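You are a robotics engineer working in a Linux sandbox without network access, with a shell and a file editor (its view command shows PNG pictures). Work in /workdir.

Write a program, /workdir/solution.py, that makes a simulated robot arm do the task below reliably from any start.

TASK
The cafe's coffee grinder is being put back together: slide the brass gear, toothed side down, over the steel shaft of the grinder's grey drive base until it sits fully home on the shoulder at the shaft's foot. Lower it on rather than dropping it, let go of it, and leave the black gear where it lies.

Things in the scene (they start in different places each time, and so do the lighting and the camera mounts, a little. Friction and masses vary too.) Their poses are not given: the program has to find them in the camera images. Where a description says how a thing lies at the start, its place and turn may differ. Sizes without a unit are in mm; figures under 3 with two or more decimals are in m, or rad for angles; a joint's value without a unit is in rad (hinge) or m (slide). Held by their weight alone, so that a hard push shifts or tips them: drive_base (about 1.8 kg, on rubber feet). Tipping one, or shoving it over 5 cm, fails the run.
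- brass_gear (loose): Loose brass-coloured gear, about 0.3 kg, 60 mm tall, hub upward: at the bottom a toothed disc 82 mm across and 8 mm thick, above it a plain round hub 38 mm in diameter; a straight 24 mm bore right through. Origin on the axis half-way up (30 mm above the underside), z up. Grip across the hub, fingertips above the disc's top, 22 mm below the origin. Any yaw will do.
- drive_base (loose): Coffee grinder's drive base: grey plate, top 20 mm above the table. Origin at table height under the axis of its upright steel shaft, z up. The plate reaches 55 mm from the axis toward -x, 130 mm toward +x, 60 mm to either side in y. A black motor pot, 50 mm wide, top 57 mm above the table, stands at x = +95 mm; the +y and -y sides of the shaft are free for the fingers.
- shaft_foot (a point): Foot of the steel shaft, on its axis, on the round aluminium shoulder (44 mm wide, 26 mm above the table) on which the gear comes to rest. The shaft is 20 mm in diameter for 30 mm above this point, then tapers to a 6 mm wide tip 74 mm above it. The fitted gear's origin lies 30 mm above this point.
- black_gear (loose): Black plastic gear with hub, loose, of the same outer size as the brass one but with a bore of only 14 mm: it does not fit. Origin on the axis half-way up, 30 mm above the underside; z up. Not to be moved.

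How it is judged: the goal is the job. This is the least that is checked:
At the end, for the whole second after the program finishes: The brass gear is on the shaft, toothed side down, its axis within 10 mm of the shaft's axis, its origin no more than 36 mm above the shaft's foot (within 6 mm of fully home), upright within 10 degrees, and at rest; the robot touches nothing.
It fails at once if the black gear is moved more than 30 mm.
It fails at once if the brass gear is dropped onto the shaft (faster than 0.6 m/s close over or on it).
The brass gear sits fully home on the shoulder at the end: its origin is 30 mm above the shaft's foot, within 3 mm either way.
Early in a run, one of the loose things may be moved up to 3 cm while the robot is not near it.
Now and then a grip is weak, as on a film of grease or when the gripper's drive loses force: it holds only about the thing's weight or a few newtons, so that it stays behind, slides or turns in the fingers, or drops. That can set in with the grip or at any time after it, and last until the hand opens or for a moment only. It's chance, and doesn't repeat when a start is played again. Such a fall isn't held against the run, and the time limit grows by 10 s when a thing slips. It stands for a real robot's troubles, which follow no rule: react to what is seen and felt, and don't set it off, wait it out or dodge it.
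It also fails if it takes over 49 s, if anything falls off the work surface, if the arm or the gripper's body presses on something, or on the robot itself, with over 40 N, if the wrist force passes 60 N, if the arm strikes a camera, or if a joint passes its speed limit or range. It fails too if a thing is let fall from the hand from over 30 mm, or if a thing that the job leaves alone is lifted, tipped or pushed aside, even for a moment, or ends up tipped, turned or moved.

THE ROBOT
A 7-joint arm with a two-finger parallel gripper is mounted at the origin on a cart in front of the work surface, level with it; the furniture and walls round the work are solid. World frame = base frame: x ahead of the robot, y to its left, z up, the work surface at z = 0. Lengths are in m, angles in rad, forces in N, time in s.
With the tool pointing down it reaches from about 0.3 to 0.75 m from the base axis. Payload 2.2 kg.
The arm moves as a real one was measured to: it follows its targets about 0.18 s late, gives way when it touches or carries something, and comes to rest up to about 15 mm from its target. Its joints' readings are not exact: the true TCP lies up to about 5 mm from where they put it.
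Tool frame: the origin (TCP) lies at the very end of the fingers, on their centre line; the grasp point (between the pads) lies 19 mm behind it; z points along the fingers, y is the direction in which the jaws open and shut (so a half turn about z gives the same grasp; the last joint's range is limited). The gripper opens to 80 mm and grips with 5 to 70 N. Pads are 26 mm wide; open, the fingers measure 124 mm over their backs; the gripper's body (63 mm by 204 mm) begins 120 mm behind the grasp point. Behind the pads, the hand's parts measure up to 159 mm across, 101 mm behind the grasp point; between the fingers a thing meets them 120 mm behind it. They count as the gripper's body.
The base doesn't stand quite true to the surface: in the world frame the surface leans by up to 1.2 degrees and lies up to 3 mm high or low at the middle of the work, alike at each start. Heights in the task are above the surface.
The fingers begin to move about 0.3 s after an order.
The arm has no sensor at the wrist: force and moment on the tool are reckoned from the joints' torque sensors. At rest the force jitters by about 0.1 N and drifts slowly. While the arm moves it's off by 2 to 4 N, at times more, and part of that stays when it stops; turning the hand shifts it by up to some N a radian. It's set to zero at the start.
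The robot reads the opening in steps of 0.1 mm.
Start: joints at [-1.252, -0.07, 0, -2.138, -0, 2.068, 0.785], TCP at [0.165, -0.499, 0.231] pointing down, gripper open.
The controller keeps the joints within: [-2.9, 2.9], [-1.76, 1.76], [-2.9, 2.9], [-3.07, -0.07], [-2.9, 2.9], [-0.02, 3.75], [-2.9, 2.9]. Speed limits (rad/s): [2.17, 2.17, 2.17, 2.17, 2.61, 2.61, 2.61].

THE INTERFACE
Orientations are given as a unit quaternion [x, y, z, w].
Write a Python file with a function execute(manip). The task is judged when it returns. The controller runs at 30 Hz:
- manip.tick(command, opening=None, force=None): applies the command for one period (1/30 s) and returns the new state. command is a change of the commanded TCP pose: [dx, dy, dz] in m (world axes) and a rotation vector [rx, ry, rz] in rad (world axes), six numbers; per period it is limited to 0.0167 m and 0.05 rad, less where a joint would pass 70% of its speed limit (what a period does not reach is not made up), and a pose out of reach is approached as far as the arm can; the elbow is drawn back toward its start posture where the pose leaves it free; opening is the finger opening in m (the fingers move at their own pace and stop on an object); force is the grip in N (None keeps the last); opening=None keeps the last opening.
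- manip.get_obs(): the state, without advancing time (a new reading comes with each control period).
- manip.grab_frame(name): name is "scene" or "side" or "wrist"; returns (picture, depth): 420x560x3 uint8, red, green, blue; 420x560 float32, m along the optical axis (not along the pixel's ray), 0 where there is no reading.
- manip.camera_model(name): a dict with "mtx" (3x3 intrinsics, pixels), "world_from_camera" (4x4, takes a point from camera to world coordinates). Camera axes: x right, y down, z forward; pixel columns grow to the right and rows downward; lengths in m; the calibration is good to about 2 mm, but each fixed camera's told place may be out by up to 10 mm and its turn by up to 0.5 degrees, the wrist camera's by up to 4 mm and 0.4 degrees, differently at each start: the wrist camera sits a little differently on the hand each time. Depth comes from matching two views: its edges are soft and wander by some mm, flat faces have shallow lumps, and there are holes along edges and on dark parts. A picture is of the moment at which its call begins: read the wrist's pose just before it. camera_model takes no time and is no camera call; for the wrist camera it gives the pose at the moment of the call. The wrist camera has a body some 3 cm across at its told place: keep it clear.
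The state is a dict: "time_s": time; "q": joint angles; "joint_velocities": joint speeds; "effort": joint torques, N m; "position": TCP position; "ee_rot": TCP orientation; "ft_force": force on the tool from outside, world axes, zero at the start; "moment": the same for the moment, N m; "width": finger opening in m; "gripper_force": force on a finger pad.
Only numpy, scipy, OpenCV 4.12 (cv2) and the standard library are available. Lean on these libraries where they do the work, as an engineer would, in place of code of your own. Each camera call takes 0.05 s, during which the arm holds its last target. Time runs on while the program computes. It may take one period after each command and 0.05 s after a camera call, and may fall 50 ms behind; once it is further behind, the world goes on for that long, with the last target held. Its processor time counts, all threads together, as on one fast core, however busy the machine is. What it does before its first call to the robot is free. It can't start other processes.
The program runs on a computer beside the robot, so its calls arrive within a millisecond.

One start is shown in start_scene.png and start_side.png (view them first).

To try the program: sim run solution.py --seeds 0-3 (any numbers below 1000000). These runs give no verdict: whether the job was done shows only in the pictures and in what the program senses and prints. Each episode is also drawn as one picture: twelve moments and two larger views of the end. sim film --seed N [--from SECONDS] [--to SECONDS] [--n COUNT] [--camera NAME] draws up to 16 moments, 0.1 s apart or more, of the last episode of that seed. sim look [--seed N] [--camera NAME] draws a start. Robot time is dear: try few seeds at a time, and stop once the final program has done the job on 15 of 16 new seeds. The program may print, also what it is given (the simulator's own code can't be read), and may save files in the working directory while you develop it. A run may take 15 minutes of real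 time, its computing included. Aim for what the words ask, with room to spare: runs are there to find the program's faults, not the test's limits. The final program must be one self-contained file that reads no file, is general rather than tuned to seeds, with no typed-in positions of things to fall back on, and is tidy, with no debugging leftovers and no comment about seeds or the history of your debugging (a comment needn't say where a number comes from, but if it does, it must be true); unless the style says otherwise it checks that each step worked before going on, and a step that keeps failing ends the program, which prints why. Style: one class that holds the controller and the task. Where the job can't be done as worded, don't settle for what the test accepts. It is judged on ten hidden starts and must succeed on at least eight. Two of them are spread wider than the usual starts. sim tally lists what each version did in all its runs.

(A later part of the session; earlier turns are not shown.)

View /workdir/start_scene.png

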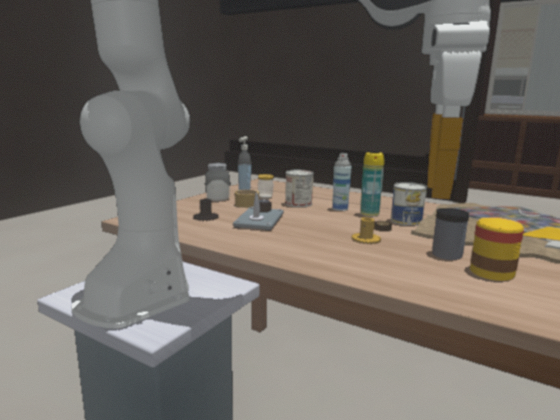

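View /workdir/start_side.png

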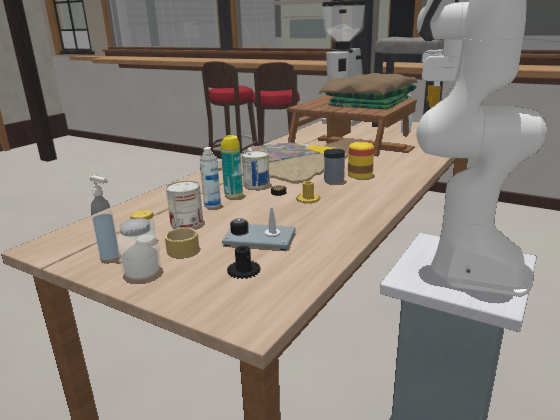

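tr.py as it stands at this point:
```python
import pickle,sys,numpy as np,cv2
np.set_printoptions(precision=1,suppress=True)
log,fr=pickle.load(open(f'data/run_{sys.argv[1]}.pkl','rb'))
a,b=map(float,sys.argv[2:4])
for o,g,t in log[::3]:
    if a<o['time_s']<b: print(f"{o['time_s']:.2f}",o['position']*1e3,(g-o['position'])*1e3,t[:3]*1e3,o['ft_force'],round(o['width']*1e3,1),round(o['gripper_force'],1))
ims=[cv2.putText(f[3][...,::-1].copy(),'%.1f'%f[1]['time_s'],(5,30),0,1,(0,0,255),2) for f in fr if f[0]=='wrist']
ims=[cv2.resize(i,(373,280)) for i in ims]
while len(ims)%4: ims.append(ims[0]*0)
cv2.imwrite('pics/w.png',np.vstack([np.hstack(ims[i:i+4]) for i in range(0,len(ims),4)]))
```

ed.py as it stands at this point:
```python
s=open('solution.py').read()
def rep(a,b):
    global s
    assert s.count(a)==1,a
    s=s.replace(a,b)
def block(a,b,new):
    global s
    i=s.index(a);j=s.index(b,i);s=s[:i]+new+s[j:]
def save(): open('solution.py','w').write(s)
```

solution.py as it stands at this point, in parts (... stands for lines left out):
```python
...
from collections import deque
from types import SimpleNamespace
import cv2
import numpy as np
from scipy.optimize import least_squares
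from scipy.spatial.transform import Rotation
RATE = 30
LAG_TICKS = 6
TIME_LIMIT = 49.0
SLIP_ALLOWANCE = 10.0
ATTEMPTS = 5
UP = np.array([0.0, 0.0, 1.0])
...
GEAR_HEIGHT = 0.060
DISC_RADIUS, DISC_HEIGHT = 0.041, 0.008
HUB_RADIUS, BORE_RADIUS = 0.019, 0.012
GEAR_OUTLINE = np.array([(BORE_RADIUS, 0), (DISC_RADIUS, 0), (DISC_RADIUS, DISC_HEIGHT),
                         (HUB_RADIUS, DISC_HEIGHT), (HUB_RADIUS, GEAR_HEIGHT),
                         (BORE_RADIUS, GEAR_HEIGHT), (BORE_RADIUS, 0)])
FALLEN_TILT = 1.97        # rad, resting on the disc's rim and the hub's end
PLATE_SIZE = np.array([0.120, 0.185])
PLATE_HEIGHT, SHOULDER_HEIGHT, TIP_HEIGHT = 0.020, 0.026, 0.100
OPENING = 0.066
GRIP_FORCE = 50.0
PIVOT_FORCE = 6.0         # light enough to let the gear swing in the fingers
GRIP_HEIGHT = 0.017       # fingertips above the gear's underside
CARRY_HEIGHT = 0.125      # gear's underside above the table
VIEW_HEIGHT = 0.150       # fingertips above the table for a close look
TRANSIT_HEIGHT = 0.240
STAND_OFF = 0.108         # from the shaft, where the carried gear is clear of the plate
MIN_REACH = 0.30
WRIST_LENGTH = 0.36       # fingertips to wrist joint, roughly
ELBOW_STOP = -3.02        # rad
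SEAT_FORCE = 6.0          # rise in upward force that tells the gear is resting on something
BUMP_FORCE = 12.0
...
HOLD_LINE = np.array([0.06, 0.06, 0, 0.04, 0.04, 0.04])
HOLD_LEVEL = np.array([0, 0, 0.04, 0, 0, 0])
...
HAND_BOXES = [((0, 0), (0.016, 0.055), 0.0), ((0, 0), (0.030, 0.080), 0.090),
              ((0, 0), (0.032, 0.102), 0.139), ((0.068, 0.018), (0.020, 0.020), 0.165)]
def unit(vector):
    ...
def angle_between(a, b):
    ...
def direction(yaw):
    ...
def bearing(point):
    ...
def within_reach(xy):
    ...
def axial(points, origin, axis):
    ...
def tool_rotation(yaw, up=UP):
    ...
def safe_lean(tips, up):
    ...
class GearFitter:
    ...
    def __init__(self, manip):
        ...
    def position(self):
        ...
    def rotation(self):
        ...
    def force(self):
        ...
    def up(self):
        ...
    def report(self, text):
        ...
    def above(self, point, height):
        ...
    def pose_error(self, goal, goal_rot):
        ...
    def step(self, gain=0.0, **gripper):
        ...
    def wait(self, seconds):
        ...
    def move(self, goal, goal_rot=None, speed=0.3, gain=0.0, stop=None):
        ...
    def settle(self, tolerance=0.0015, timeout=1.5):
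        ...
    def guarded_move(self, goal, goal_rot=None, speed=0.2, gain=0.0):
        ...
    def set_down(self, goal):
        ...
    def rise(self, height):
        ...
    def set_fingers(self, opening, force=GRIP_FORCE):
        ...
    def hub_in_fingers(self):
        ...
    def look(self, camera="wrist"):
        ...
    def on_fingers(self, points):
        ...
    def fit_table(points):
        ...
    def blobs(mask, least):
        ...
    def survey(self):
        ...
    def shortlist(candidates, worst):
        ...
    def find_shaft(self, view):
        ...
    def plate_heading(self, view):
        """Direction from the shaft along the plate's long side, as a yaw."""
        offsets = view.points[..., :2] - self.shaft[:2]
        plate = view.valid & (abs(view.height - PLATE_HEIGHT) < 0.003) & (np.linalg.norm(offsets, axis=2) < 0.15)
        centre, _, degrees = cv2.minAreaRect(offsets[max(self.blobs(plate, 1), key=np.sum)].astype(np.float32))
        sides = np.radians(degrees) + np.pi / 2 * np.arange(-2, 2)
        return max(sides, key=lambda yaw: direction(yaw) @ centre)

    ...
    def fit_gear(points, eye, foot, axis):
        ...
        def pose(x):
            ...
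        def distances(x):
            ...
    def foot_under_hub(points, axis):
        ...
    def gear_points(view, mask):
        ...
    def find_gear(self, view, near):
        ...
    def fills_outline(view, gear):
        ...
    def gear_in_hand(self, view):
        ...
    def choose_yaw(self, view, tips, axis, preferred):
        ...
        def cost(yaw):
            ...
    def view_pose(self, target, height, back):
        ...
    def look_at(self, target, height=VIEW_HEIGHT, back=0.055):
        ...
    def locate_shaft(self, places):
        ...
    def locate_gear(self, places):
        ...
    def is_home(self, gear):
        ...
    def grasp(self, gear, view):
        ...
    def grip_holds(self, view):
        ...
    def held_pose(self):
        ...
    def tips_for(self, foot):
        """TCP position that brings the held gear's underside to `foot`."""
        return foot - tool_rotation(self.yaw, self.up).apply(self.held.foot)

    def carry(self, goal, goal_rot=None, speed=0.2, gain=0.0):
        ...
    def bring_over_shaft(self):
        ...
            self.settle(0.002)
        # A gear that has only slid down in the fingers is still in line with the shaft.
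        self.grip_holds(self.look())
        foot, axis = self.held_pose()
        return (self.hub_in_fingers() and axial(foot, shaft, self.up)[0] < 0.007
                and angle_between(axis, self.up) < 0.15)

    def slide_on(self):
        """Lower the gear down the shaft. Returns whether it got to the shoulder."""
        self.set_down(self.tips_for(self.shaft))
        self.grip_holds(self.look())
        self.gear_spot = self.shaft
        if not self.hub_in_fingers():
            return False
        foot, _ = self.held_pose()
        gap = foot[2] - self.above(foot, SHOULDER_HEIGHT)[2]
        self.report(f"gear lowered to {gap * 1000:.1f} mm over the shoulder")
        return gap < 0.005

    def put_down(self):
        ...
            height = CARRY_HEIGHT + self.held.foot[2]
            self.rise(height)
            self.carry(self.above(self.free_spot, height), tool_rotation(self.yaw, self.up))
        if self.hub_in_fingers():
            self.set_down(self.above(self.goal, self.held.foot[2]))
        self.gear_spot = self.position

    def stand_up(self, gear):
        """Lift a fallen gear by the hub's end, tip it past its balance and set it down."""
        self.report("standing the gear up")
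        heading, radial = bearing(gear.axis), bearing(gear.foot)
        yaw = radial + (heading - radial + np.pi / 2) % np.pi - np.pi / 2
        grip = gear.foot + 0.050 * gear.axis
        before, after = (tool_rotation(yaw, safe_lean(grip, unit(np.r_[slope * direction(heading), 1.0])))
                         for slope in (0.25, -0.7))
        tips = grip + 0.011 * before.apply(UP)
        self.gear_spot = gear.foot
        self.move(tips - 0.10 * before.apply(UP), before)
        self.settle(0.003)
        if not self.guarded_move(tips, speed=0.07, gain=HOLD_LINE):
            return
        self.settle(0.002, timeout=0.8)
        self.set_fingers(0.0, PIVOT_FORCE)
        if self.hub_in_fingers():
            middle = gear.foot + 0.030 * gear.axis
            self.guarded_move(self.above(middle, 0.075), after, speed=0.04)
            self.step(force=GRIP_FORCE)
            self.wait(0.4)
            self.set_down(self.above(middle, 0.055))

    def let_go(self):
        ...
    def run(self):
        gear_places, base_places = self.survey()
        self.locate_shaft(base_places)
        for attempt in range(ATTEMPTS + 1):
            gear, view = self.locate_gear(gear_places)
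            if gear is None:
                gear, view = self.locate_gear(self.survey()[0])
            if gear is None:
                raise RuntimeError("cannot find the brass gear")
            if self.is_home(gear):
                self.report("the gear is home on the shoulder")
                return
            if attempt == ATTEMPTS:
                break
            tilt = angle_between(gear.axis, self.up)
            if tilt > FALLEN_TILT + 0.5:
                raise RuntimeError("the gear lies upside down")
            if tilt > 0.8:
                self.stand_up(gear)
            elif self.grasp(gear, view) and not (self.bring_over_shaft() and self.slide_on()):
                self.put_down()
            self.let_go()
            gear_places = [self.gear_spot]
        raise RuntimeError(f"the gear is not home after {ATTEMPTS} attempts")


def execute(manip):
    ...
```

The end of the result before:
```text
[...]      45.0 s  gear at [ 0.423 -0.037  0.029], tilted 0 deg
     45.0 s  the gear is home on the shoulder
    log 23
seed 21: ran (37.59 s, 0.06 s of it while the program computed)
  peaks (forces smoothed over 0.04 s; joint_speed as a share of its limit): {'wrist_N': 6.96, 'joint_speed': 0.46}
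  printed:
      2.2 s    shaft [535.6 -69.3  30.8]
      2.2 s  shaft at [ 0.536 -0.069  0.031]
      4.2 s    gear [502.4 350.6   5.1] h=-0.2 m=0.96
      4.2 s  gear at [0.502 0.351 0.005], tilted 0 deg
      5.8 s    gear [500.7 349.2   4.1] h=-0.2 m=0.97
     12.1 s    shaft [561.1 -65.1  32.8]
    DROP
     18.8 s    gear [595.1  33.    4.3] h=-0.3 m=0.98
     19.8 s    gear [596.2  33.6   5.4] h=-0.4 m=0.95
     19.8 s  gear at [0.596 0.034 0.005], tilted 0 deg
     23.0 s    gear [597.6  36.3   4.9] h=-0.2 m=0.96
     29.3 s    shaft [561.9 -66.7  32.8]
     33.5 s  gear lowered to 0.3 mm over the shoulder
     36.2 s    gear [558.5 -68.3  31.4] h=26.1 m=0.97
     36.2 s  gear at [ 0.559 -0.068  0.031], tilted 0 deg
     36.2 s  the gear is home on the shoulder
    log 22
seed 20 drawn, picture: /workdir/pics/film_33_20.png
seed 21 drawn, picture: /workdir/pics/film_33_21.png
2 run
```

```bash
cd /workdir; sim film --seed 20 --from 20 --to 31 --n 16 --camera side; python3 tr.py 23 22 31; cp $(ls -t pics/part*|head -1) pics/p.png
```

View /workdir/pics/p.png

```text
picture: /workdir/pics/part_2_20.png
22.02 [463.4  87.2 116.7] [-3.   2.3 -6.5] [7.2 1.5 3.6] [-1.7 -5.3  0.1] 65.9 0.0
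22.12 [463.4  87.4 116.7] [-3.1  2.1 -6.4] [6.5 2.  2.1] [-1.5 -5.3  0.4] 65.9 0.0
22.22 [463.5  87.6 116.2] [-3.1  1.9 -6. ] [5.7 2.5 0.6] [-1.7 -5.2  0.3] 65.9 0.0
22.32 [463.6  88.  115.3] [-3.2  1.4 -5. ] [ 5.   2.9 -0.8] [-2.  -5.3 -0.2] 65.9 0.0
22.42 [463.6  88.9 114.1] [-3.3  0.5 -3.8] [ 4.2  3.2 -1.9] [-1.8 -5.6  0. ] 65.9 0.0
22.52 [463.6  90.  112.8] [-3.3 -0.6 -2.6] [ 3.4  3.2 -2.7] [-1.8 -5.6 -0.2] 65.9 0.0
22.62 [463.6  91.  111.8] [-3.2 -1.5 -1.5] [ 2.6  3.  -3.2] [-1.6 -5.5  0.1] 65.9 0.0
22.72 [463.5  91.7 111.1] [-3.2 -2.3 -0.9] [ 1.8  2.6 -3.6] [-1.3 -5.6 -0.1] 65.9 0.0
22.82 [463.3  92.2 110.7] [-3.  -2.7 -0.5] [ 1.1  2.  -3.7] [-1.  -5.9 -0. ] 65.9 0.0
22.92 [462.9  92.2 110.3] [-2.6 -2.7 -0.1] [ 0.4  1.3 -3.8] [-0.9 -5.6 -0. ] 65.9 0.0
23.02 [462.5  91.7 109.8] [-2.1 -2.2  0.4] [-0.2  0.7 -3.8] [-0.9 -5.5 -0. ] 65.9 0.0
23.12 [462.   90.9 109.3] [-1.6 -1.3  0.3] [-0.6  0.3 -3.8] [-0.8 -5.6 -0.5] 65.9 0.0
23.22 [461.7  90.3 108.9] [-1.   0.  -2.3] [-0.9  0.1 -3.8] [-0.6 -5.5 -0.1] 65.9 0.0
23.32 [461.3  90.3 108.2] [-0.1  1.2 -6.8] [-1.1 -0.  -3.8] [-0.6 -5.5  0. ] 65.9 0.0
23.42 [461.   91.2 106.1] [  0.8   1.9 -11.7] [-1.2 -0.1 -3.8] [-0.6 -5.9  0.3] 65.9 0.0
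23.52 [460.9  92.7 101.7] [  1.8   2.4 -15.6] [-1.1 -0.1 -3.8] [-0.7 -6.1 -0. ] 65.9 0.0
23.62 [461.1  94.3  95. ] [  2.5   2.9 -18.2] [-1.  -0.1 -3.8] [-1.1 -6.3  0.4] 65.9 0.0
23.72 [461.6  96.   86.5] [  2.9   3.5 -19.6] [-0.7 -0.1 -3.8] [-0.4 -5.6 -0.6] 65.9 0.0
23.82 [462.   97.8  76.6] [  3.5   4.  -19.9] [-0.4  0.  -3.8] [-0.6 -5.8 -1. ] 65.9 0.0
23.92 [462.   99.7  65.9] [  4.5   4.4 -19.2] [ 0.1  0.2 -3.8] [-0.8 -5.5 -0.7] 65.9 0.0
24.02 [461.6 101.6  55.1] [  5.8   4.6 -17.7] [ 0.7  0.5 -3.8] [-0.7 -5.7 -0.7] 65.9 0.0
24.12 [460.7 103.7  44.6] [  7.5   4.5 -15.6] [ 1.7  0.8 -3.8] [-1.2 -6.3 -0.4] 65.9 0.0
24.22 [460.1 105.8  35.1] [  8.8   4.  -13. ] [ 2.9  1.2 -3.8] [-0.5 -6.3 -0.6] 65.9 0.0
24.32 [460.7 108.3  27.1] [  8.7   2.7 -10.3] [ 4.3  1.4 -3.8] [-0.4 -6.1 -0.5] 65.9 0.0
24.42 [462.3 110.5  20.7] [ 7.3  1.2 -6.8] [ 5.7  1.6 -3.8] [-1.1 -5.7 -0.6] 65.9 0.0
24.52 [464.3 111.8  15.8] [ 5.4  0.  -2.5] [ 6.5  1.6 -3.8] [-1.3 -5.  -0.6] 65.9 0.0
24.62 [466.2 112.2  12.7] [ 3.5 -0.4  0.5] [ 6.5  1.6 -3.8] [-1.7 -4.9 -0.7] 65.9 0.0
24.72 [467.6 112.2  11.5] [ 2.1 -0.4  1.7] [ 6.7  1.5 -3.6] [-1.4 -5.2 -0.6] 65.9 0.0
24.82 [468.5 112.2  11.5] [ 1.3 -0.3  1.7] [ 7.2  1.5 -3.2] [-1.9 -5.1 -0.5] 65.9 0.0
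24.92 [469.2 112.2  11.9] [ 0.5 -0.4  1.3] [ 7.3  1.4 -3.1] [-1.9 -5.4 -0.6] 65.9 0.0
25.02 [469.8 112.3  12.3] [-0.1 -0.5  1. ] [ 7.3  1.4 -3.1] [-2.2 -5.4 -0.9] 65.9 0.0
25.12 [470.  112.5  12.4] [-0.2 -0.7  0.9] [ 7.3  1.4 -3.1] [-2.3 -5.4 -1.2] 65.9 0.0
25.22 [469.9 112.7  12.4] [-0.2 -0.8  0.8] [ 7.3  1.4 -3.1] [-1.9 -5.2 -0.9] 62.6 0.0
25.32 [469.9 112.8  12.4] [-0.2 -1.   0.8] [ 7.3  1.4 -3.1] [-1.8 -5.2 -1. ] 53.6 0.0
25.42 [469.9 113.   12.4] [-0.2 -1.1  0.8] [ 7.3  1.4 -3.1] [-2.  -5.3 -1.1] 43.7 0.0
25.52 [469.9 113.1  12.4] [-0.2 -1.3  0.8] [ 7.3  1.4 -3.1] [-1.5 -5.5 -0.9] 35.6 6.0
25.62 [470.1 113.1  12.5] [-0.3 -1.3  0.7] [ 7.3  1.4 -3.1] [-1.9 -5.4 -1.5] 35.6 6.0
25.72 [470.1 113.1  12.5] [-0.3 -1.2  1.4] [ 7.3  1.4 -3.1] [-1.9 -5.7 -1.4] 35.6 6.0
25.82 [470.1 113.2  12.5] [-0.1 -0.8  3.2] [ 7.3  1.4 -3.1] [-1.8 -6.  -1.7] 35.6 6.0
25.92 [470.6 112.7  12.8] [-0.4  0.4  5.8] [ 7.3  1.4 -3.1] [-2.  -5.9 -2.5] 35.6 6.0
26.02 [471.4 112.   13.4] [-0.9  1.9  9. ] [ 7.3  1.4 -3.1] [-2.1 -6.3 -2.4] 35.6 6.0
26.12 [472.  112.4  14.9] [-1.1  2.5 12. ] [ 7.3  1.4 -3.1] [-2.3 -7.4 -1.4] 35.6 6.0
26.22 [472.8 114.   18. ] [-1.4  2.  13.9] [ 7.3  1.4 -3.1] [-1.4 -7.9 -1.3] 35.6 6.0
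26.32 [472.9 116.5  22.6] [-1.   0.6 14.7] [ 7.3  1.4 -3.1] [ 0.2 -6.1 -2. ] 35.6 6.0
26.42 [471.3 119.5  28.4] [ 1.1 -1.  14.7] [ 7.3  1.4 -3.1] [ 0.2 -5.4 -2.5] 35.6 6.0
26.52 [468.9 121.9  34.4] [ 4.1 -2.2 14.4] [ 7.3  1.4 -3.1] [-0.2 -5.7 -3.4] 35.6 6.0
26.62 [467.4 123.8  40.5] [ 6.1 -2.9 14. ] [ 7.3  1.4 -3.1] [-0.6 -5.2 -2.4] 35.6 6.0
26.72 [466.9 125.3  46.5] [ 7.1 -3.1 13.4] [ 7.3  1.4 -3.1] [ 0.1 -4.9 -1.1] 35.6 6.0
26.82 [467.1 126.5  52. ] [ 7.4 -3.2 13. ] [ 7.3  1.4 -3.1] [-0.3 -5.1 -1.7] 35.6 6.0
26.92 [467.7 127.5  56.8] [ 7.2 -3.2 12.7] [ 7.3  1.4 -3.1] [-0.4 -4.8 -1.4] 35.6 6.0
27.02 [468.5 128.5  60.6] [ 6.8 -3.4 12.6] [ 7.3  1.4 -3.1] [-0.8 -4.9 -2.3] 35.6 6.0
27.12 [469.4 129.4  63.5] [ 6.1 -3.6 12.7] [ 7.3  1.4 -3.1] [-0.9 -4.6 -2.3] 35.6 6.0
27.22 [470.7 130.6  65.6] [ 5.  -4.4 12.4] [ 7.3  1.4 -3.1] [-0.7 -3.8 -2.2] 35.6 6.0
27.32 [472.1 131.7  66.9] [ 3.6 -5.4 11.8] [ 7.3  1.4 -3.1] [-1.  -4.6 -1.6] 35.6 6.0
27.42 [473.7 132.7  67.2] [ 2.  -6.4 11.4] [ 7.3  1.4 -3.1] [-0.7 -3.8 -1.3] 33.8 50.0
27.52 [475.3 133.1  66.9] [ 0.5 -6.8 11.7] [ 7.3  1.4 -3.1] [-0.6 -3.9 -1.8] 33.8 50.0
27.62 [476.4 132.7  66.8] [-0.7 -6.4 11.8] [ 7.3  1.4 -3.1] [-0.4 -3.9 -1.7] 33.8 50.0
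27.72 [477.1 132.   67.2] [-1.4 -5.7 11.5] [ 7.3  1.4 -3.1] [-0.1 -3.4 -1.9] 33.8 50.0
27.82 [477.5 131.6  67.5] [-1.8 -5.3  9.6] [ 7.1  0.8 -3.1] [-0.3 -3.  -1.7] 33.8 50.0
27.92 [477.6 131.4  67.5] [-1.9 -5.   4.1] [ 6.7 -0.2 -3.1] [-0.3 -2.9 -1.5] 33.8 50.0
28.02 [477.1 130.7  66.1] [-1.4 -4.4  0.9] [ 6.4 -1.1 -3.1] [-0.  -3.  -1.1] 33.8 50.0
28.12 [475.7 129.5  63. ] [-0.  -3.2  1.9] [ 6.3 -1.8 -3.1] [ 0.7 -3.4 -0.9] 33.8 50.0
28.22 [474.7 128.1  60.1] [ 1.  -1.8  2.4] [ 6.3 -2.3 -3.1] [ 0.2 -1.5  6.7] 33.8 50.0
28.32 [475.2 128.   60.3] [ 0.5 -1.7 -0.2] [ 6.3 -2.3  0. ] [ 0.3 -2.9  3.4] 33.8 50.0
28.42 [475.2 127.9  60.3] [ 0.5 -1.6 -0.2] [ 6.3 -2.3  0. ] [ 0.4 -2.8  3.3] 33.8 50.0
28.52 [475.3 127.9  60.3] [ 0.5 -1.6 -0.3] [ 6.3 -2.3  0. ] [ 0.5 -2.7  3.2] 33.8 50.0
28.62 [475.3 127.9  60.3] [ 0.5 -1.6 -0.3] [ 6.3 -2.3  0. ] [ 0.6 -2.6  3.1] 33.8 50.0
28.72 [475.3 127.9  60.3] [ 0.4 -1.5 -0.3] [ 6.3 -2.3  0. ] [ 0.6 -2.4  3.1] 33.8 50.0
28.82 [475.3 127.6  60.3] [ 0.4 -1.3 -0.2] [ 6.3 -2.3  0. ] [ 1.1 -2.8  2.7] 40.1 0.0
28.92 [475.5 127.1  60.3] [ 0.2 -0.8 -0.2] [ 6.3 -2.3  0. ] [ 1.1 -2.7  2.7] 49.5 0.0
29.02 [475.6 126.7  60.4] [ 0.1 -0.4 -0.3] [ 6.3 -2.3  0. ] [ 0.8 -2.6  2.7] 59.5 0.0
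29.12 [475.7 126.5  60.4] [ 0.  -0.2 -0.3] [ 6.3 -2.3  0. ] [ 1.  -2.3  2.7] 65.1 0.0
29.22 [475.7 126.5  60.5] [-0.  -0.2 -0.4] [ 6.3 -2.3  0. ] [ 1.1 -2.5  2.5] 65.9 0.0
29.32 [475.7 126.6  60.5] [-0.  -0.2  0.1] [ 6.3 -2.3  0. ] [ 1.  -2.5  2.6] 65.9 0.0
29.42 [475.8 126.6  60.5] [-0.1 -0.2  6.5] [ 6.3 -2.3  0. ] [ 0.7 -2.6  2.5] 65.9 0.0
29.52 [476.7 126.9  61.2] [-1.  -0.6 18.1] [ 6.3 -2.4  0. ] [ 0.6 -2.8  2. ] 65.9 0.0
29.62 [478.3 127.2  64.7] [-2.6 -0.9 30.6] [ 6.  -2.5  0. ] [ 0.5 -3.3  1.4] 65.9 0.0
29.72 [479.6 127.4  73.8] [-3.9 -1.  38.8] [ 5.5 -2.7  0. ] [ 0.6 -3.7  0.9] 65.9 0.0
29.82 [480.5 127.8  88.7] [-4.7 -1.4 40.7] [ 4.7 -2.9  0. ] [ 0.7 -3.8  1.8] 65.9 0.0
29.92 [480.7 128.4 106.9] [-5.  -2.  36.2] [ 3.8 -3.2  0. ] [-0.6 -3.8  1.9] 65.9 0.0
30.02 [480.3 128.8 125. ] [-4.6 -2.5 26.8] [ 3.  -3.6  0. ] [-0.8 -3.2  2.4] 65.9 0.0
30.12 [479.2 128.9 139.4] [-3.6 -2.5 14.2] [ 2.4 -3.9  0. ] [-1.4 -4.6  1.7] 65.9 0.0
30.22 [478.4 128.7 147.9] [-3.5 -1.9  5.7] [ 2.4 -3.9  0. ] [-1.4 -4.4  2.2] 65.9 0.0
30.32 [478.7 128.4 150.7] [-5.5 -0.7  2.9] [ 2.4 -3.9  0. ] [-1.1 -3.8  1.2] 65.9 0.0
30.42 [479.4 126.5 151.3] [-8.7  2.4  2.3] [ 2.4 -3.9  0. ] [-1.6 -4.1  0.8] 65.9 0.0
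30.52 [480.  125.  152.1] [-12.3   5.5   1.4] [ 2.4 -3.9  0. ] [-1.1 -4.3  0.5] 65.9 0.0
30.62 [480.4 126.6 152.5] [-16.1   5.8   1. ] [ 2.4 -3.9  0. ] [-1.7 -3.5  1.1] 65.9 0.0
30.72 [479.8 128.8 152.6] [-19.4   5.5   0.8] [ 2.4 -3.9  0. ] [-1.9 -3.4  1. ] 65.9 0.0
30.82 [478.3 130.6 152.8] [-22.    5.8   0.5] [ 2.4 -3.9  0. ] [-2.  -4.9  1.2] 65.9 0.0
30.92 [476.2 132.2 153.2] [-24.    6.4   0. ] [ 2.4 -3.9  0. ] [-1.5 -4.8  1.2] 65.9 0.0
```

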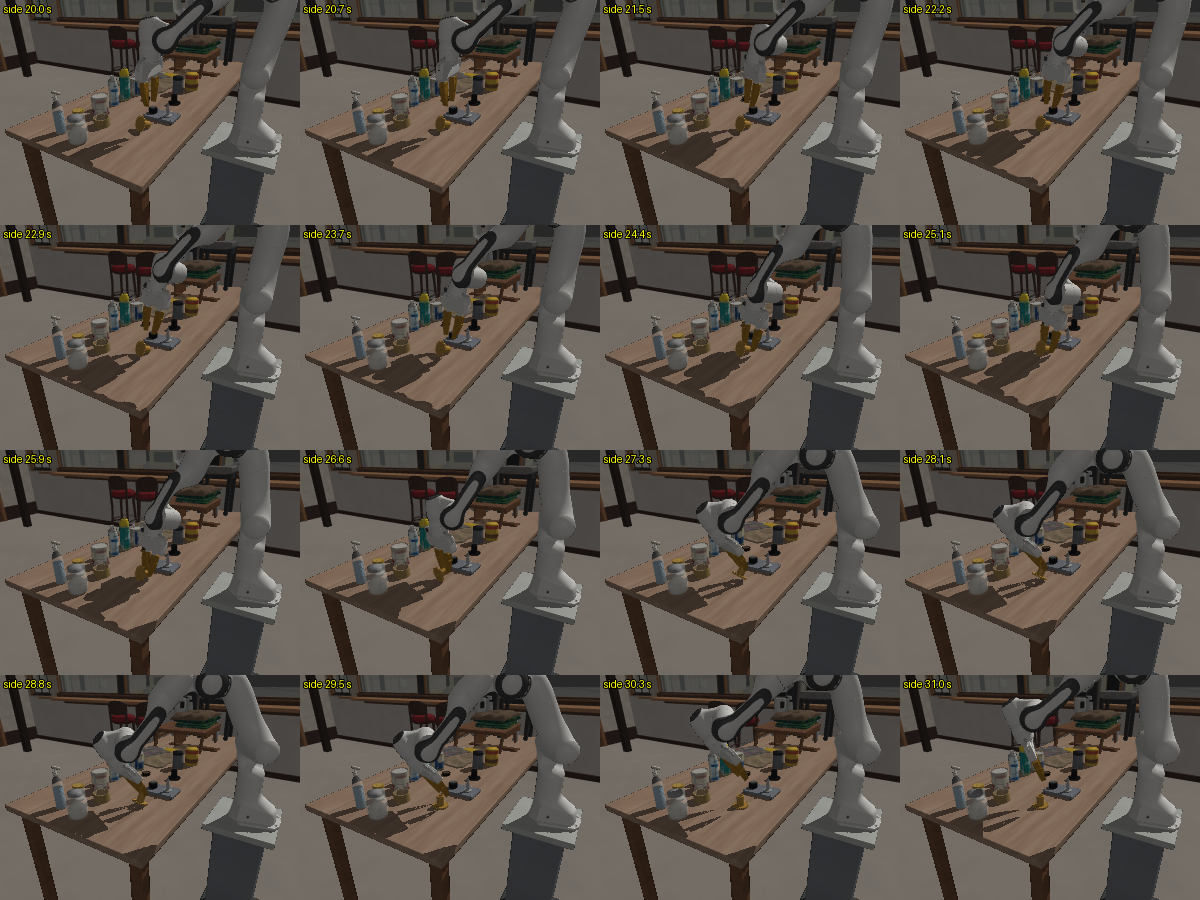

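```bash
cd /workdir; python3 - <<'E'
from ed import *
block("    def slide_on(self):","    def stand_up",'''    def rest_at(self, foot):
        """Lower the held gear to `foot`. Returns the gap seen under it, or None if it is lost."""
        for _ in range(2):
            self.set_down(self.tips_for(foot))
            self.grip_holds(self.look())
            if not self.hub_in_fingers():
                return None
            held_foot, axis = self.held_pose()
            gap = held_foot[2] - foot[2] - DISC_RADIUS * np.sin(angle_between(axis, self.up))
            if gap < 0.003:
                break
        return gap

    def slide_on(self):
        """Lower the gear down the shaft. Returns whether it got to the shoulder."""
        gap = self.rest_at(self.shaft)
        self.gear_spot = self.shaft
        if gap is None:
            return False
        self.report("gear lowered onto the shoulder" if gap < 0.005 else "the gear is stuck on the shaft")
        return gap < 0.005

    def put_down(self):
        """Set the gear, if still in the hand, on the table where it came from."""
        self.wait(0.3)
        if self.hub_in_fingers() and np.linalg.norm(self.goal[:2] - self.free_spot[:2]) > 0.025:
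            height = CARRY_HEIGHT + self.held.foot[2]
            self.rise(height)
            self.carry(self.above(self.free_spot, height), tool_rotation(self.yaw, self.up))
        if self.hub_in_fingers():
            gap = self.rest_at(self.above(self.held_pose()[0], 0.0))
            if gap is not None and gap > 0.025:
                raise RuntimeError("cannot put the gear down")
        self.gear_spot = self.position

''')
rep('''        return foot - tool_rotation(self.yaw, self.up).apply(self.held.foot)''','''        return foot - self.goal_rot.apply(self.held.foot)''')
rep('''        plate = view.valid & (abs(view.height - PLATE_HEIGHT) < 0.003) & (np.linalg.norm(offsets, axis=2) < 0.15)
        centre, _, degrees = cv2.minAreaRect(offsets[max(self.blobs(plate, 1), key=np.sum)].astype(np.float32))
''','''        level = view.valid & (abs(view.height - PLATE_HEIGHT) < 0.004)
        plate = max(self.blobs(level & (np.linalg.norm(offsets, axis=2) < 0.15), 1), key=np.sum)
        centre, _, degrees = cv2.minAreaRect(offsets[plate].astype(np.float32))
''')
rep('''                self.report("the gear is home on the shoulder")''','''                height = gear.foot[2] - self.above(gear.foot, SHOULDER_HEIGHT)[2]
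                self.report(f"done: the gear is home, {height * 1000:+.1f} mm from the shoulder")''')
save()
E
cat solution.py; awk 'length>110' solution.py
```

```text
"""Fit the brass gear over the steel shaft of the coffee grinder's drive base.

The fixed cameras tell roughly where gear and base are. The wrist camera measures
both closely, and also the gear in the hand, so that its own mounting error cancels
when the bore is lined up with the shaft. Lengths are in m, forces in N.
"""
from collections import deque
from types import SimpleNamespace

import cv2
import numpy as np
from scipy.optimize import least_squares
from scipy.spatial.transform import Rotation

RATE = 30
LAG_TICKS = 6
TIME_LIMIT = 49.0
SLIP_ALLOWANCE = 10.0
ATTEMPTS = 5
UP = np.array([0.0, 0.0, 1.0])

# The gear's pose is given by the centre of its underside ("foot") and its axis.
GEAR_HEIGHT = 0.060
DISC_RADIUS, DISC_HEIGHT = 0.041, 0.008
HUB_RADIUS, BORE_RADIUS = 0.019, 0.012
GEAR_OUTLINE = np.array([(BORE_RADIUS, 0), (DISC_RADIUS, 0), (DISC_RADIUS, DISC_HEIGHT),
                         (HUB_RADIUS, DISC_HEIGHT), (HUB_RADIUS, GEAR_HEIGHT),
                         (BORE_RADIUS, GEAR_HEIGHT), (BORE_RADIUS, 0)])
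FALLEN_TILT = 1.97        # rad, resting on the disc's rim and the hub's end

PLATE_SIZE = np.array([0.120, 0.185])
PLATE_HEIGHT, SHOULDER_HEIGHT, TIP_HEIGHT = 0.020, 0.026, 0.100

OPENING = 0.066
GRIP_FORCE = 50.0
PIVOT_FORCE = 6.0         # light enough to let the gear swing in the fingers
GRIP_HEIGHT = 0.017       # fingertips above the gear's underside
CARRY_HEIGHT = 0.125      # gear's underside above the table
VIEW_HEIGHT = 0.150       # fingertips above the table for a close look
TRANSIT_HEIGHT = 0.240
STAND_OFF = 0.108         # from the shaft, where the carried gear is clear of the plate
MIN_REACH = 0.30
WRIST_LENGTH = 0.36       # fingertips to wrist joint, roughly
ELBOW_STOP = -3.02        # rad
SEAT_FORCE = 6.0          # rise in upward force that tells the gear is resting on something
BUMP_FORCE = 12.0

# Integral gains per period on the pose error (x, y, z, and the three turns).
HOLD_LINE = np.array([0.06, 0.06, 0, 0.04, 0.04, 0.04])
HOLD_LEVEL = np.array([0, 0, 0.04, 0, 0, 0])

# Boxes round the open hand, in the tool frame: centre (x, y), half size (x, y), and
# how far behind the fingertips each begins. Fingers, their mounts, body, camera.
HAND_BOXES = [((0, 0), (0.016, 0.055), 0.0), ((0, 0), (0.030, 0.080), 0.090),
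              ((0, 0), (0.032, 0.102), 0.139), ((0.068, 0.018), (0.020, 0.020), 0.165)]


def unit(vector):
    return vector / np.linalg.norm(vector)


def angle_between(a, b):
    return np.arccos(np.clip(a @ b, -1, 1))


def direction(yaw):
    return np.array([np.cos(yaw), np.sin(yaw)])


def bearing(point):
    return np.arctan2(point[1], point[0])


def within_reach(xy):
    return xy * max(1.0, MIN_REACH / np.linalg.norm(xy))


def axial(points, origin, axis):
    """Distance of points from an axis, and their place along it."""
    along = (points - origin) @ axis
    return np.linalg.norm(points - origin - along[..., None] * axis, axis=-1), along


def tool_rotation(yaw, up=UP):
    """Tool orientation with the fingers pointing against `up` and tool x toward `yaw`."""
    y = unit(np.cross(-up, np.r_[direction(yaw), 0.0]))
    return Rotation.from_matrix(np.column_stack([np.cross(y, -up), y, -up]))


def safe_lean(tips, up):
    """Direction from fingertips to wrist, as near `up` as keeps the wrist off the robot's column."""
    for share in (1.0, 0.75, 0.5, 0.25):
        lean = unit(share * up + (1 - share) * UP)
        if np.linalg.norm((tips + WRIST_LENGTH * lean)[:2]) > MIN_REACH + 0.02:
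            return lean
    return UP


class GearFitter:
    """Arm controller, perception and task sequence. RuntimeError ends the task."""

    def __init__(self, manip):
        self.manip = manip
        self.state = manip.get_obs()
        # `goal` is where the TCP should be; `command` also holds the servo's correction.
        self.goal, self.goal_rot = self.position, self.rotation
        self.command, self.command_rot = self.position, self.rotation
        self.trim = np.zeros(6)
        self.past_goals = deque([(self.goal, self.goal_rot)], maxlen=LAG_TICKS)
        self.deadline = TIME_LIMIT
        self.table = None         # plane z = a x + b y + c, as the wrist camera sees it
        self.table_colour = None
        self.clutter = None       # points above the table, from the fixed cameras
        self.shaft = None         # the shaft's foot
        self.heading = 0.0        # of the plate's long side
        self.yaw = 0.0            # of the hand over the shaft
        self.gear_spot = None     # where the gear was last known to be
        self.free_spot = None     # bare table to put the gear down on
        self.held = None          # the gear's pose in the tool frame

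    # ---------------------------------------------------------------- motion

    @property
    def position(self):
        return np.array(self.state["position"])

    @property
    def rotation(self):
        return Rotation.from_quat(self.state["ee_rot"])

    @property
    def force(self):
        return np.array(self.state["ft_force"])

    @property
    def up(self):
        return unit(np.array([-self.table[0], -self.table[1], 1.0]))

    def report(self, text):
        print(f"{self.state['time_s']:5.1f} s  {text}")

    def above(self, point, height):
        """The point at `height` over the table, straight above `point`."""
        return np.array([point[0], point[1], self.table @ [point[0], point[1], 1.0] + height])

    def pose_error(self, goal, goal_rot):
        """Slight turns are left out: chasing them swings the fingertips while the arm sticks."""
        turn = (goal_rot * self.rotation.inv()).as_rotvec()
        return np.r_[goal - self.position, turn - turn.clip(-0.012, 0.012)]

    def step(self, gain=0.0, **gripper):
        """One control period. `gain` integrates the tracking error against sag and friction."""
        if self.state["time_s"] > self.deadline - 0.5:
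            raise RuntimeError("out of time")
        if self.state["q"][3] < ELBOW_STOP:
            raise RuntimeError("the arm would fold up against itself")
        self.past_goals.append((self.goal, self.goal_rot))
        limit = np.repeat([0.025, 0.07], 3)
        self.trim = np.clip(self.trim + gain * self.pose_error(*self.past_goals[0]), -limit, limit)
        command = self.goal + self.trim[:3]
        command_rot = Rotation.from_rotvec(self.trim[3:]) * self.goal_rot
        change = np.r_[command - self.command, (command_rot * self.command_rot.inv()).as_rotvec()]
        self.command, self.command_rot = command, command_rot
        self.state = self.manip.tick(change, **gripper)

    def wait(self, seconds):
        for _ in range(round(seconds * RATE)):
            self.step()

    def move(self, goal, goal_rot=None, speed=0.3, gain=0.0, stop=None):
        """Smooth straight move at a mean `speed`. Returns False if `stop` cut it short."""
        start, start_rot = self.goal, self.goal_rot
        turn = np.zeros(3) if goal_rot is None else (goal_rot * start_rot.inv()).as_rotvec()
        distance = np.linalg.norm(goal - start)
        seconds = max(distance / speed, np.sqrt(6 * distance / 1.0), np.linalg.norm(turn) / 0.8, 0.2)
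        for s in np.linspace(0, 1, int(seconds * RATE) + 2)[1:]:
            s = s * s * (3 - 2 * s)
            self.goal = start + s * (goal - start)
            self.goal_rot = Rotation.from_rotvec(s * turn) * start_rot
            self.step(gain)
            if stop is not None and stop():
                return False
        return True

    def settle(self, tolerance=0.0015, timeout=1.5):
        """Servo until the TCP rests at its goal. Returns whether it got there."""
        self.wait(LAG_TICKS / RATE)
        for _ in range(round(timeout * RATE)):
            error = self.pose_error(self.goal, self.goal_rot)
            if np.linalg.norm(error[:3]) < tolerance and np.linalg.norm(error[3:]) < 0.01:
                return True
            self.step(0.08)
        return False

    def guarded_move(self, goal, goal_rot=None, speed=0.2, gain=0.0):
        """Move, but halt and return False on a bump or if the gear leaves the fingers."""
        baseline, holding = self.force, self.hub_in_fingers()
        reached = self.move(goal, goal_rot, speed, gain, stop=lambda: (
            np.linalg.norm(self.force - baseline) > BUMP_FORCE or (holding and not self.hub_in_fingers())))
        if not reached:
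            self.goal = self.position
        return reached

    def set_down(self, goal):
        """Lower the gear until it is felt to rest on something, which is expected at `goal`."""
        baseline = self.force[2]
        if (self.goal[2] < goal[2] + 0.010
                or self.guarded_move(goal + 0.008 * self.up, speed=0.06, gain=HOLD_LINE)):
            while (self.force[2] - baseline < SEAT_FORCE and self.goal[2] > goal[2] - 0.035
                   and self.hub_in_fingers()):
                self.goal = self.goal - 0.025 / RATE * self.up
                self.step(HOLD_LINE)
        # Take the pressure off, so that the hand does not lurch when it opens.
        self.goal, self.trim[2] = np.r_[self.goal[:2], self.position[2]], 0.0
        self.wait(0.2)

    def rise(self, height):
        """Go straight up until the fingertips are at least `height` over the table."""
        goal = self.above(self.goal, height)
        if goal[2] > self.goal[2]:
            self.move(goal, speed=0.12, gain=HOLD_LINE)

    def set_fingers(self, opening, force=GRIP_FORCE):
        """Order the fingers to an opening and wait until they have stopped."""
        self.step(opening=opening, force=force)
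        self.wait(0.35)
        widths = deque(maxlen=4)
        for _ in range(2 * RATE):
            self.step()
            widths.append(self.state["width"])
            if len(widths) == widths.maxlen and np.ptp(widths) < 0.0003:
                break

    def hub_in_fingers(self):
        return 0.028 < self.state["width"] < 0.044

    # ------------------------------------------------------------ perception

    def look(self, camera="wrist"):
        """Take a picture. Returns its points with their heights and colour classes."""
        self.state = self.manip.get_obs()
        model = self.manip.camera_model(camera)
        picture, depth = self.manip.grab_frame(camera)
        stride = 2 if camera == "wrist" else 1
        rows, cols = np.mgrid[:depth.shape[0]:stride, :depth.shape[1]:stride]
        colour, depth = picture[::stride, ::stride] + np.float32(1), depth[::stride, ::stride]
        mtx, pose = np.array(model["mtx"]), np.array(model["world_from_camera"])
        rays = np.dstack([(cols - mtx[0, 2]) / mtx[0, 0], (rows - mtx[1, 2]) / mtx[1, 1],
                          np.ones(depth.shape)])
        points = (rays * depth[..., None]) @ pose[:3, :3].T + pose[:3, 3]
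        reach = np.hypot(points[..., 0], points[..., 1])
        valid = (depth > 0) & (reach > 0.25) & (reach < 0.9) & (points[..., 2] > -0.04)
        valid &= ~self.on_fingers(points)

        table = self.fit_table(points[valid][::7])
        if table is None:
            if self.table is None:
                raise RuntimeError(f"the {camera} camera does not see the table")
            table = self.table
        height = points[..., 2] - points[..., :2] @ table[:2] - table[2]
        bare = colour[valid & (abs(height) < 0.004)][::7]
        if len(bare) > 100:
            self.table_colour = np.median(bare, axis=0)
        if camera == "wrist" or self.table is None:
            self.table = table

        # Colours are taken relative to the wooden table, which cancels the light's tint.
        red, green, blue = np.moveaxis(colour / self.table_colour, -1, 0)
        step = cv2.morphologyEx(height.astype(np.float32), cv2.MORPH_GRADIENT, np.ones((3, 3)))
        lit = valid & (green > 0.25)
        return SimpleNamespace(
            points=points, height=height, valid=valid, eye=pose[:3, 3],
            projection=np.diag([1 / stride, 1 / stride, 1]) @ mtx @ np.linalg.inv(pose)[:3],
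            sharp=valid & (step < 0.012),  # not smeared across an edge in depth
            brass=lit & (blue < 0.85 * green) & (abs(red / green - 1) < 0.3),
            grey=lit & (blue > 1.2 * red))

    def on_fingers(self, points):
        """Which points lie on the robot's own fingers."""
        x, y, z = np.moveaxis((points - self.position) @ self.rotation.as_matrix(), -1, 0)
        return (z < 0.006) & (abs(x) < 0.028) & (abs(y) > self.state["width"] / 2 - 0.005) & (abs(y) < 0.11)

    @staticmethod
    def fit_table(points):
        """Plane z = a x + b y + c through the lowest broad surface, or None."""
        points = points[points[:, 2] < 0.04]
        if len(points) < 200:
            return None
        design = np.c_[points[:, :2], np.ones(len(points))]
        plane = np.array([0, 0, np.percentile(points[:, 2], 25)])
        for band in (0.010, 0.008, 0.006, 0.004, 0.003):
            near = abs(design @ plane - points[:, 2]) < band
            plane = np.linalg.lstsq(design[near], points[near, 2], rcond=None)[0]
        return plane if near.sum() > 150 and np.hypot(*plane[:2]) < 0.05 else None

    @staticmethod
    def blobs(mask, least):
        """Masks of the connected regions of at least `least` pixels."""
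        count, labels, stats, _ = cv2.connectedComponentsWithStats(mask.astype(np.uint8))
        return [labels == i for i in range(1, count) if stats[i, cv2.CC_STAT_AREA] >= least]

    def survey(self):
        """Likely places of the gear and of the base from the fixed cameras, best first."""
        gears, bases, clutter = [], [], []
        for camera in ("side", "scene"):
            view = self.look(camera)
            raised = view.valid & (view.height > 0.012) & (view.height < 0.3)
            points, heights = view.points[raised], view.height[raised]
            clutter.append(points[heights > 0.11])
            for blob in self.blobs(view.brass & (view.height > 0.02) & (view.height < 0.08), 20):
                xy = view.points[blob][:, :2]
                centre = np.median(xy, axis=0)
                spread = np.percentile(np.linalg.norm(xy - centre, axis=1), 70)
                top = heights[np.linalg.norm(points[:, :2] - centre, axis=1) < 0.035].max(initial=0)
                gears.append((abs(spread - 0.015) + abs(top - GEAR_HEIGHT) + 0.3 / len(xy), centre))
            for blob in self.blobs(view.grey & (abs(view.height - PLATE_HEIGHT) < 0.010), 100):
                centre, size, _ = cv2.minAreaRect(view.points[blob][:, :2].astype(np.float32))
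                bases.append((abs(np.sort(size) - PLATE_SIZE).sum(), np.array(centre)))
        if self.clutter is None:
            self.clutter = np.vstack(clutter)
        return self.shortlist(gears, 0.04), self.shortlist(bases, 0.15)

    @staticmethod
    def shortlist(candidates, worst):
        """The best distinct places within reach out of (misfit, place) pairs."""
        places = []
        for misfit, place in sorted(candidates, key=lambda candidate: candidate[0]):
< truncated lines 328-392 >
...height < 0.18), 120)
        centres = [view.points[blob].mean(axis=0) for blob in blobs]
        for centre in sorted(centres, key=lambda c: np.linalg.norm(c[:2] - near[:2]))[:2]:
            points = self.gear_points(view, np.linalg.norm(view.points - centre, axis=2) < 0.07)
            if len(points) < 100:
                continue
            best = self.fit_gear(points, view.eye, self.foot_under_hub(points, self.up), self.up)
            if best.match < 0.85:
                for tilt in (0.5, FALLEN_TILT):
                    for heading in np.arange(6) * np.pi / 3:
                        axis = Rotation.from_euler("yz", [tilt, heading]).apply(UP)
                        gear = self.fit_gear(points[::3], view.eye, centre - 0.02 * axis - 0.010 * UP, axis)
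                        best = max(best, gear, key=lambda fit: fit.match)
                best = self.fit_gear(points, view.eye, best.foot, best.axis)
            if best.match > 0.7 and self.fills_outline(view, best):
                return best
        return None

    @staticmethod
    def fills_outline(view, gear):
        """Whether the picture shows brass where a gear in this pose would be."""
        turns = np.linspace(0, 2 * np.pi, 24, endpoint=False)
        circle = np.c_[np.cos(turns), np.sin(turns)] @ np.linalg.svd(gear.axis[None])[2][1:]
        samples = np.vstack([gear.foot + radius * circle + along * gear.axis
                             for radius, along in ((0.032, 0.006), (0.016, 0.030), (0.016, 0.056))])
        pixels = np.c_[samples, np.ones(len(samples))] @ view.projection.T
        cols, rows = np.rint(pixels[:, :2] / pixels[:, 2:]).astype(int).T
        inside = (rows >= 0) & (rows < view.valid.shape[0]) & (cols >= 0) & (cols < view.valid.shape[1])
        at = rows[inside], cols[inside]
        return view.brass[at].sum() > max(0.85 * view.valid[at].sum(), 0.5 * len(samples))

    def gear_in_hand(self, view):
        """The gear's pose in the tool frame, or None if it is not between the fingers."""
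        foot, axis = self.held_pose()
        radius, along = axial(view.points, foot, axis)
        points = self.gear_points(view, (radius < 0.055) & (along > -0.05) & (along < 0.075))
        if len(points) < 100 or not self.hub_in_fingers():
            return None
        guesses = [(foot, axis), (self.foot_under_hub(points, axis), axis)]
        for swing in (-0.4, 0.4):
            swung = Rotation.from_rotvec(self.rotation.apply([0, swing, 0])).apply(axis)
            guesses.append((foot + 0.035 * (axis - swung), swung))
        fits = []
        for guess in guesses:
            fits.append(self.fit_gear(points, view.eye, *guess))
            if fits[-1].match > 0.97:
                break
        gear = max(fits, key=lambda fit: fit.match)
        if gear.match < 0.7:
            return None
        to_tool = self.rotation.inv()
        return SimpleNamespace(foot=to_tool.apply(gear.foot - self.position),
                               axis=to_tool.apply(gear.axis), match=gear.match)

    def choose_yaw(self, view, tips, axis, preferred):
        """The yaw nearest `preferred` at which the open hand comes down clear of other things."""
        points = np.vstack([view.points[view.sharp & (view.height > 0.012)][::2], self.clutter])
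        radius, _ = axial(points, tips, axis)
        points = points[(radius > DISC_RADIUS + 0.004) & (radius < 0.16)] - tips

        def cost(yaw):
            local = points @ tool_rotation(yaw, axis).as_matrix()
            gaps = np.full(len(local), 0.02)
            for centre, half, behind in HAND_BOXES:
                outside = np.c_[abs(local[:, :2] - centre) - half, local[:, 2] + behind]
                gaps = np.minimum(gaps, np.linalg.norm(outside.clip(min=0), axis=1))
            gap = np.sort(np.r_[gaps, [0.02] * 4])[3]
            return abs(yaw - preferred) - 200 * gap

        return min((yaw for yaw in preferred + np.radians(np.arange(-150, 151, 15))
                    if abs(yaw - bearing(tips)) < 1.6), key=cost)

    # ------------------------------------------------------------------ task

    def view_pose(self, target, height, back):
        """TCP position, `back` short of a target, from which the wrist camera looks down on it."""
        return self.above(within_reach(target[:2] - back * direction(self.yaw)), height)

    def look_at(self, target, height=VIEW_HEIGHT, back=0.055):
        self.move(self.view_pose(target, height, back), tool_rotation(self.yaw, self.up))
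        self.wait(0.3)
        return self.look()

    def locate_shaft(self, places):
        self.step(opening=OPENING, force=GRIP_FORCE)
        for place in places:
            self.yaw = 0.5 * bearing(place)
            for back in (0.10, 0.05):
                view = self.look_at(place, TRANSIT_HEIGHT, back)
                self.shaft = self.find_shaft(view)
                if self.shaft is not None:
                    self.heading = self.plate_heading(view)
                    along = np.clip(self.heading, bearing(place) - 0.8, bearing(place) + 0.8)
                    self.yaw = self.choose_yaw(view, self.shaft + GRIP_HEIGHT * self.up, self.up, along)
                    self.report(f"shaft at {self.shaft.round(3)}")
                    return
        raise RuntimeError("cannot find the drive base's shaft")

    def locate_gear(self, places):
        """Look for the gear at each place, first closely and then from higher up."""
        for place in places:
            for height in (VIEW_HEIGHT, 0.30):
                view = self.look_at(place, height)
                gear = self.find_gear(view, place)
                if gear is not None and np.linalg.norm(gear.foot[:2] - place[:2]) > 0.05:
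                    view = self.look_at(gear.foot)
                    gear = self.find_gear(view, gear.foot)
                if gear is not None:
                    self.gear_spot = gear.foot
                    self.report(f"gear at {gear.foot.round(3)}, "
                                f"tilted {np.degrees(angle_between(gear.axis, self.up)):.0f} deg")
                    return gear, view
        return None, None

    def is_home(self, gear):
        gap = gear.foot[2] - self.above(gear.foot, SHOULDER_HEIGHT)[2]
        return (np.linalg.norm(gear.foot[:2] - self.shaft[:2]) < 0.010 and abs(gap) < 0.0025
                and angle_between(gear.axis, self.up) < 0.1)

    def grasp(self, gear, view):
        """Close the fingers across the hub. Returns whether they hold it."""
        tilt = angle_between(gear.axis, self.up)
        axis = self.up if tilt < 0.08 else safe_lean(gear.foot, gear.axis)
        if self.free_spot is None or gear.foot[2] < self.above(gear.foot, 0.003)[2] and tilt < 0.08:
            self.free_spot = gear.foot
        yaw = self.choose_yaw(view, gear.foot + GRIP_HEIGHT * axis, axis, self.yaw)
        for _ in range(3):
            top = gear.foot + GEAR_HEIGHT * gear.axis
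            if abs(yaw - self.yaw) > 0.1 or tilt > 0.08:
                self.move(top + 0.07 * axis, tool_rotation(yaw, axis))
            self.move(top + 0.025 * axis, tool_rotation(yaw, axis), speed=0.15)
            self.settle(0.003)
            gear = self.find_gear(self.look(), gear.foot)
            if gear is None:
                return False
            if np.linalg.norm(gear.foot + GEAR_HEIGHT * gear.axis - top) < 0.006:
                break
        self.gear_spot = gear.foot
        tips = gear.foot + GEAR_HEIGHT * gear.axis - (GEAR_HEIGHT - GRIP_HEIGHT) * axis
        if not self.guarded_move(tips, speed=0.08, gain=HOLD_LINE):
            self.report("the fingers met something on the way down")
            return False
        self.settle(0.002, timeout=0.8)
        self.set_fingers(0.0)
        self.held = SimpleNamespace(foot=GRIP_HEIGHT * UP, axis=-UP)
        self.held = self.gear_in_hand(self.look())
        return self.held is not None

    def grip_holds(self, view):
        """Update the gear's pose in the hand. Returns whether it has stayed put."""
        before, self.held = self.held, self.gear_in_hand(view)
        if (self.held is not None and np.linalg.norm(self.held.foot - before.foot) < 0.004
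                and angle_between(self.held.axis, -UP) < 0.12):
            return True
        self.report("the gear has slipped")
        self.deadline = TIME_LIMIT + SLIP_ALLOWANCE
        self.held = self.held or before
        return False

    def held_pose(self):
        """The held gear's foot and axis in the world."""
        return self.position + self.rotation.apply(self.held.foot), self.rotation.apply(self.held.axis)

    def tips_for(self, foot):
        """TCP position that brings the held gear's underside to `foot`."""
        return foot - self.goal_rot.apply(self.held.foot)

    def carry(self, goal, goal_rot=None, speed=0.2, gain=0.0):
        """Move with the gear. Returns a picture from the end, or None if the gear has slipped."""
        reached = self.guarded_move(goal, goal_rot, speed, gain)
        self.wait(0.2)
        view = self.look()
        return view if self.grip_holds(view) and reached else None

    def bring_over_shaft(self):
        """Lift the gear and line it up over the shaft's tip. Returns whether that worked."""
        height = CARRY_HEIGHT + self.held.foot[2]
        if not (self.carry(self.goal - 0.03 * self.goal_rot.apply(UP), speed=0.06)
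                and self.carry(self.above(self.goal, height))):
            return False
        # Come in over the plate's long edge, from the gear's own side, and look at the shaft first.
        left = direction(self.heading + np.pi / 2)
        beside = self.shaft[:2] + np.copysign(STAND_OFF, (self.goal - self.shaft)[:2] @ left) * left
        for place, back, higher in ((beside, 0.03, 0.0), (self.shaft, 0.08, 0.04), (self.shaft, 0.11, 0.08)):
            view = self.carry(self.view_pose(place, height + higher, back),
                              tool_rotation(self.yaw, self.up), gain=HOLD_LEVEL)
            if view is None:
                return False
            shaft = self.find_shaft(view)
            if shaft is not None:
                break
        else:
            self.report("cannot see the shaft")
            return False
        self.shaft = shaft
        hover = self.tips_for(shaft + (CARRY_HEIGHT - SHOULDER_HEIGHT) * self.up)
        if self.guarded_move(hover, speed=0.15, gain=HOLD_LEVEL):
            self.settle(0.002)
        # A gear that has only slid down in the fingers is still in line with the shaft.
        self.grip_holds(self.look())
        foot, axis = self.held_pose()
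        return (self.hub_in_fingers() and axial(foot, shaft, self.up)[0] < 0.007
                and angle_between(axis, self.up) < 0.15)

    def rest_at(self, foot):
        """Lower the held gear to `foot`. Returns the gap seen under it, or None if it is lost."""
        for _ in range(2):
            self.set_down(self.tips_for(foot))
            self.grip_holds(self.look())
            if not self.hub_in_fingers():
                return None
            held_foot, axis = self.held_pose()
            gap = held_foot[2] - foot[2] - DISC_RADIUS * np.sin(angle_between(axis, self.up))
            if gap < 0.003:
                break
        return gap

    def slide_on(self):
        """Lower the gear down the shaft. Returns whether it got to the shoulder."""
        gap = self.rest_at(self.shaft)
        self.gear_spot = self.shaft
        if gap is None:
            return False
        self.report("gear lowered onto the shoulder" if gap < 0.005 else "the gear is stuck on the shaft")
        return gap < 0.005

    def put_down(self):
        """Set the gear, if still in the hand, on the table where it came from."""
        self.wait(0.3)
        if self.hub_in_fingers() and np.linalg.norm(self.goal[:2] - self.free_spot[:2]) > 0.025:
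            height = CARRY_HEIGHT + self.held.foot[2]
            self.rise(height)
            self.carry(self.above(self.free_spot, height), tool_rotation(self.yaw, self.up))
        if self.hub_in_fingers():
            gap = self.rest_at(self.above(self.held_pose()[0], 0.0))
            if gap is not None and gap > 0.025:
                raise RuntimeError("cannot put the gear down")
        self.gear_spot = self.position

    def stand_up(self, gear):
        """Lift a fallen gear by the hub's end, tip it past its balance and set it down."""
        self.report("standing the gear up")
        heading, radial = bearing(gear.axis), bearing(gear.foot)
        yaw = radial + (heading - radial + np.pi / 2) % np.pi - np.pi / 2
        grip = gear.foot + 0.050 * gear.axis
        before, after = (tool_rotation(yaw, safe_lean(grip, unit(np.r_[slope * direction(heading), 1.0])))
                         for slope in (0.25, -0.7))
        tips = grip + 0.011 * before.apply(UP)
        self.gear_spot = gear.foot
        self.move(tips - 0.10 * before.apply(UP), before)
        self.settle(0.003)
        if not self.guarded_move(tips, speed=0.07, gain=HOLD_LINE):
            return
        self.settle(0.002, timeout=0.8)
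        self.set_fingers(0.0, PIVOT_FORCE)
        if self.hub_in_fingers():
            middle = gear.foot + 0.030 * gear.axis
            self.guarded_move(self.above(middle, 0.075), after, speed=0.04)
            self.step(force=GRIP_FORCE)
            self.wait(0.4)
            self.set_down(self.above(middle, 0.055))

    def let_go(self):
        self.set_fingers(OPENING)
        if self.state["width"] < OPENING - 0.008:
            raise RuntimeError("the fingers do not open")
        self.rise(VIEW_HEIGHT)

    def run(self):
        gear_places, base_places = self.survey()
        self.locate_shaft(base_places)
        for attempt in range(ATTEMPTS + 1):
            gear, view = self.locate_gear(gear_places)
            if gear is None:
                gear, view = self.locate_gear(self.survey()[0])
            if gear is None:
                raise RuntimeError("cannot find the brass gear")
            if self.is_home(gear):
                height = gear.foot[2] - self.above(gear.foot, SHOULDER_HEIGHT)[2]
                self.report(f"done: the gear is home, {height * 1000:+.1f} mm from the shoulder")
                return
            if attempt == ATTEMPTS:
                break
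            tilt = angle_between(gear.axis, self.up)
            if tilt > FALLEN_TILT + 0.5:
                raise RuntimeError("the gear lies upside down")
            if tilt > 0.8:
                self.stand_up(gear)
            elif self.grasp(gear, view) and not (self.bring_over_shaft() and self.slide_on()):
                self.put_down()
            self.let_go()
            gear_places = [self.gear_spot]
        raise RuntimeError(f"the gear is not home after {ATTEMPTS} attempts")


def execute(manip):
    fitter = GearFitter(manip)
    try:
        fitter.run()
    except RuntimeError as error:
        fitter.report(f"stopped: {error}")
```

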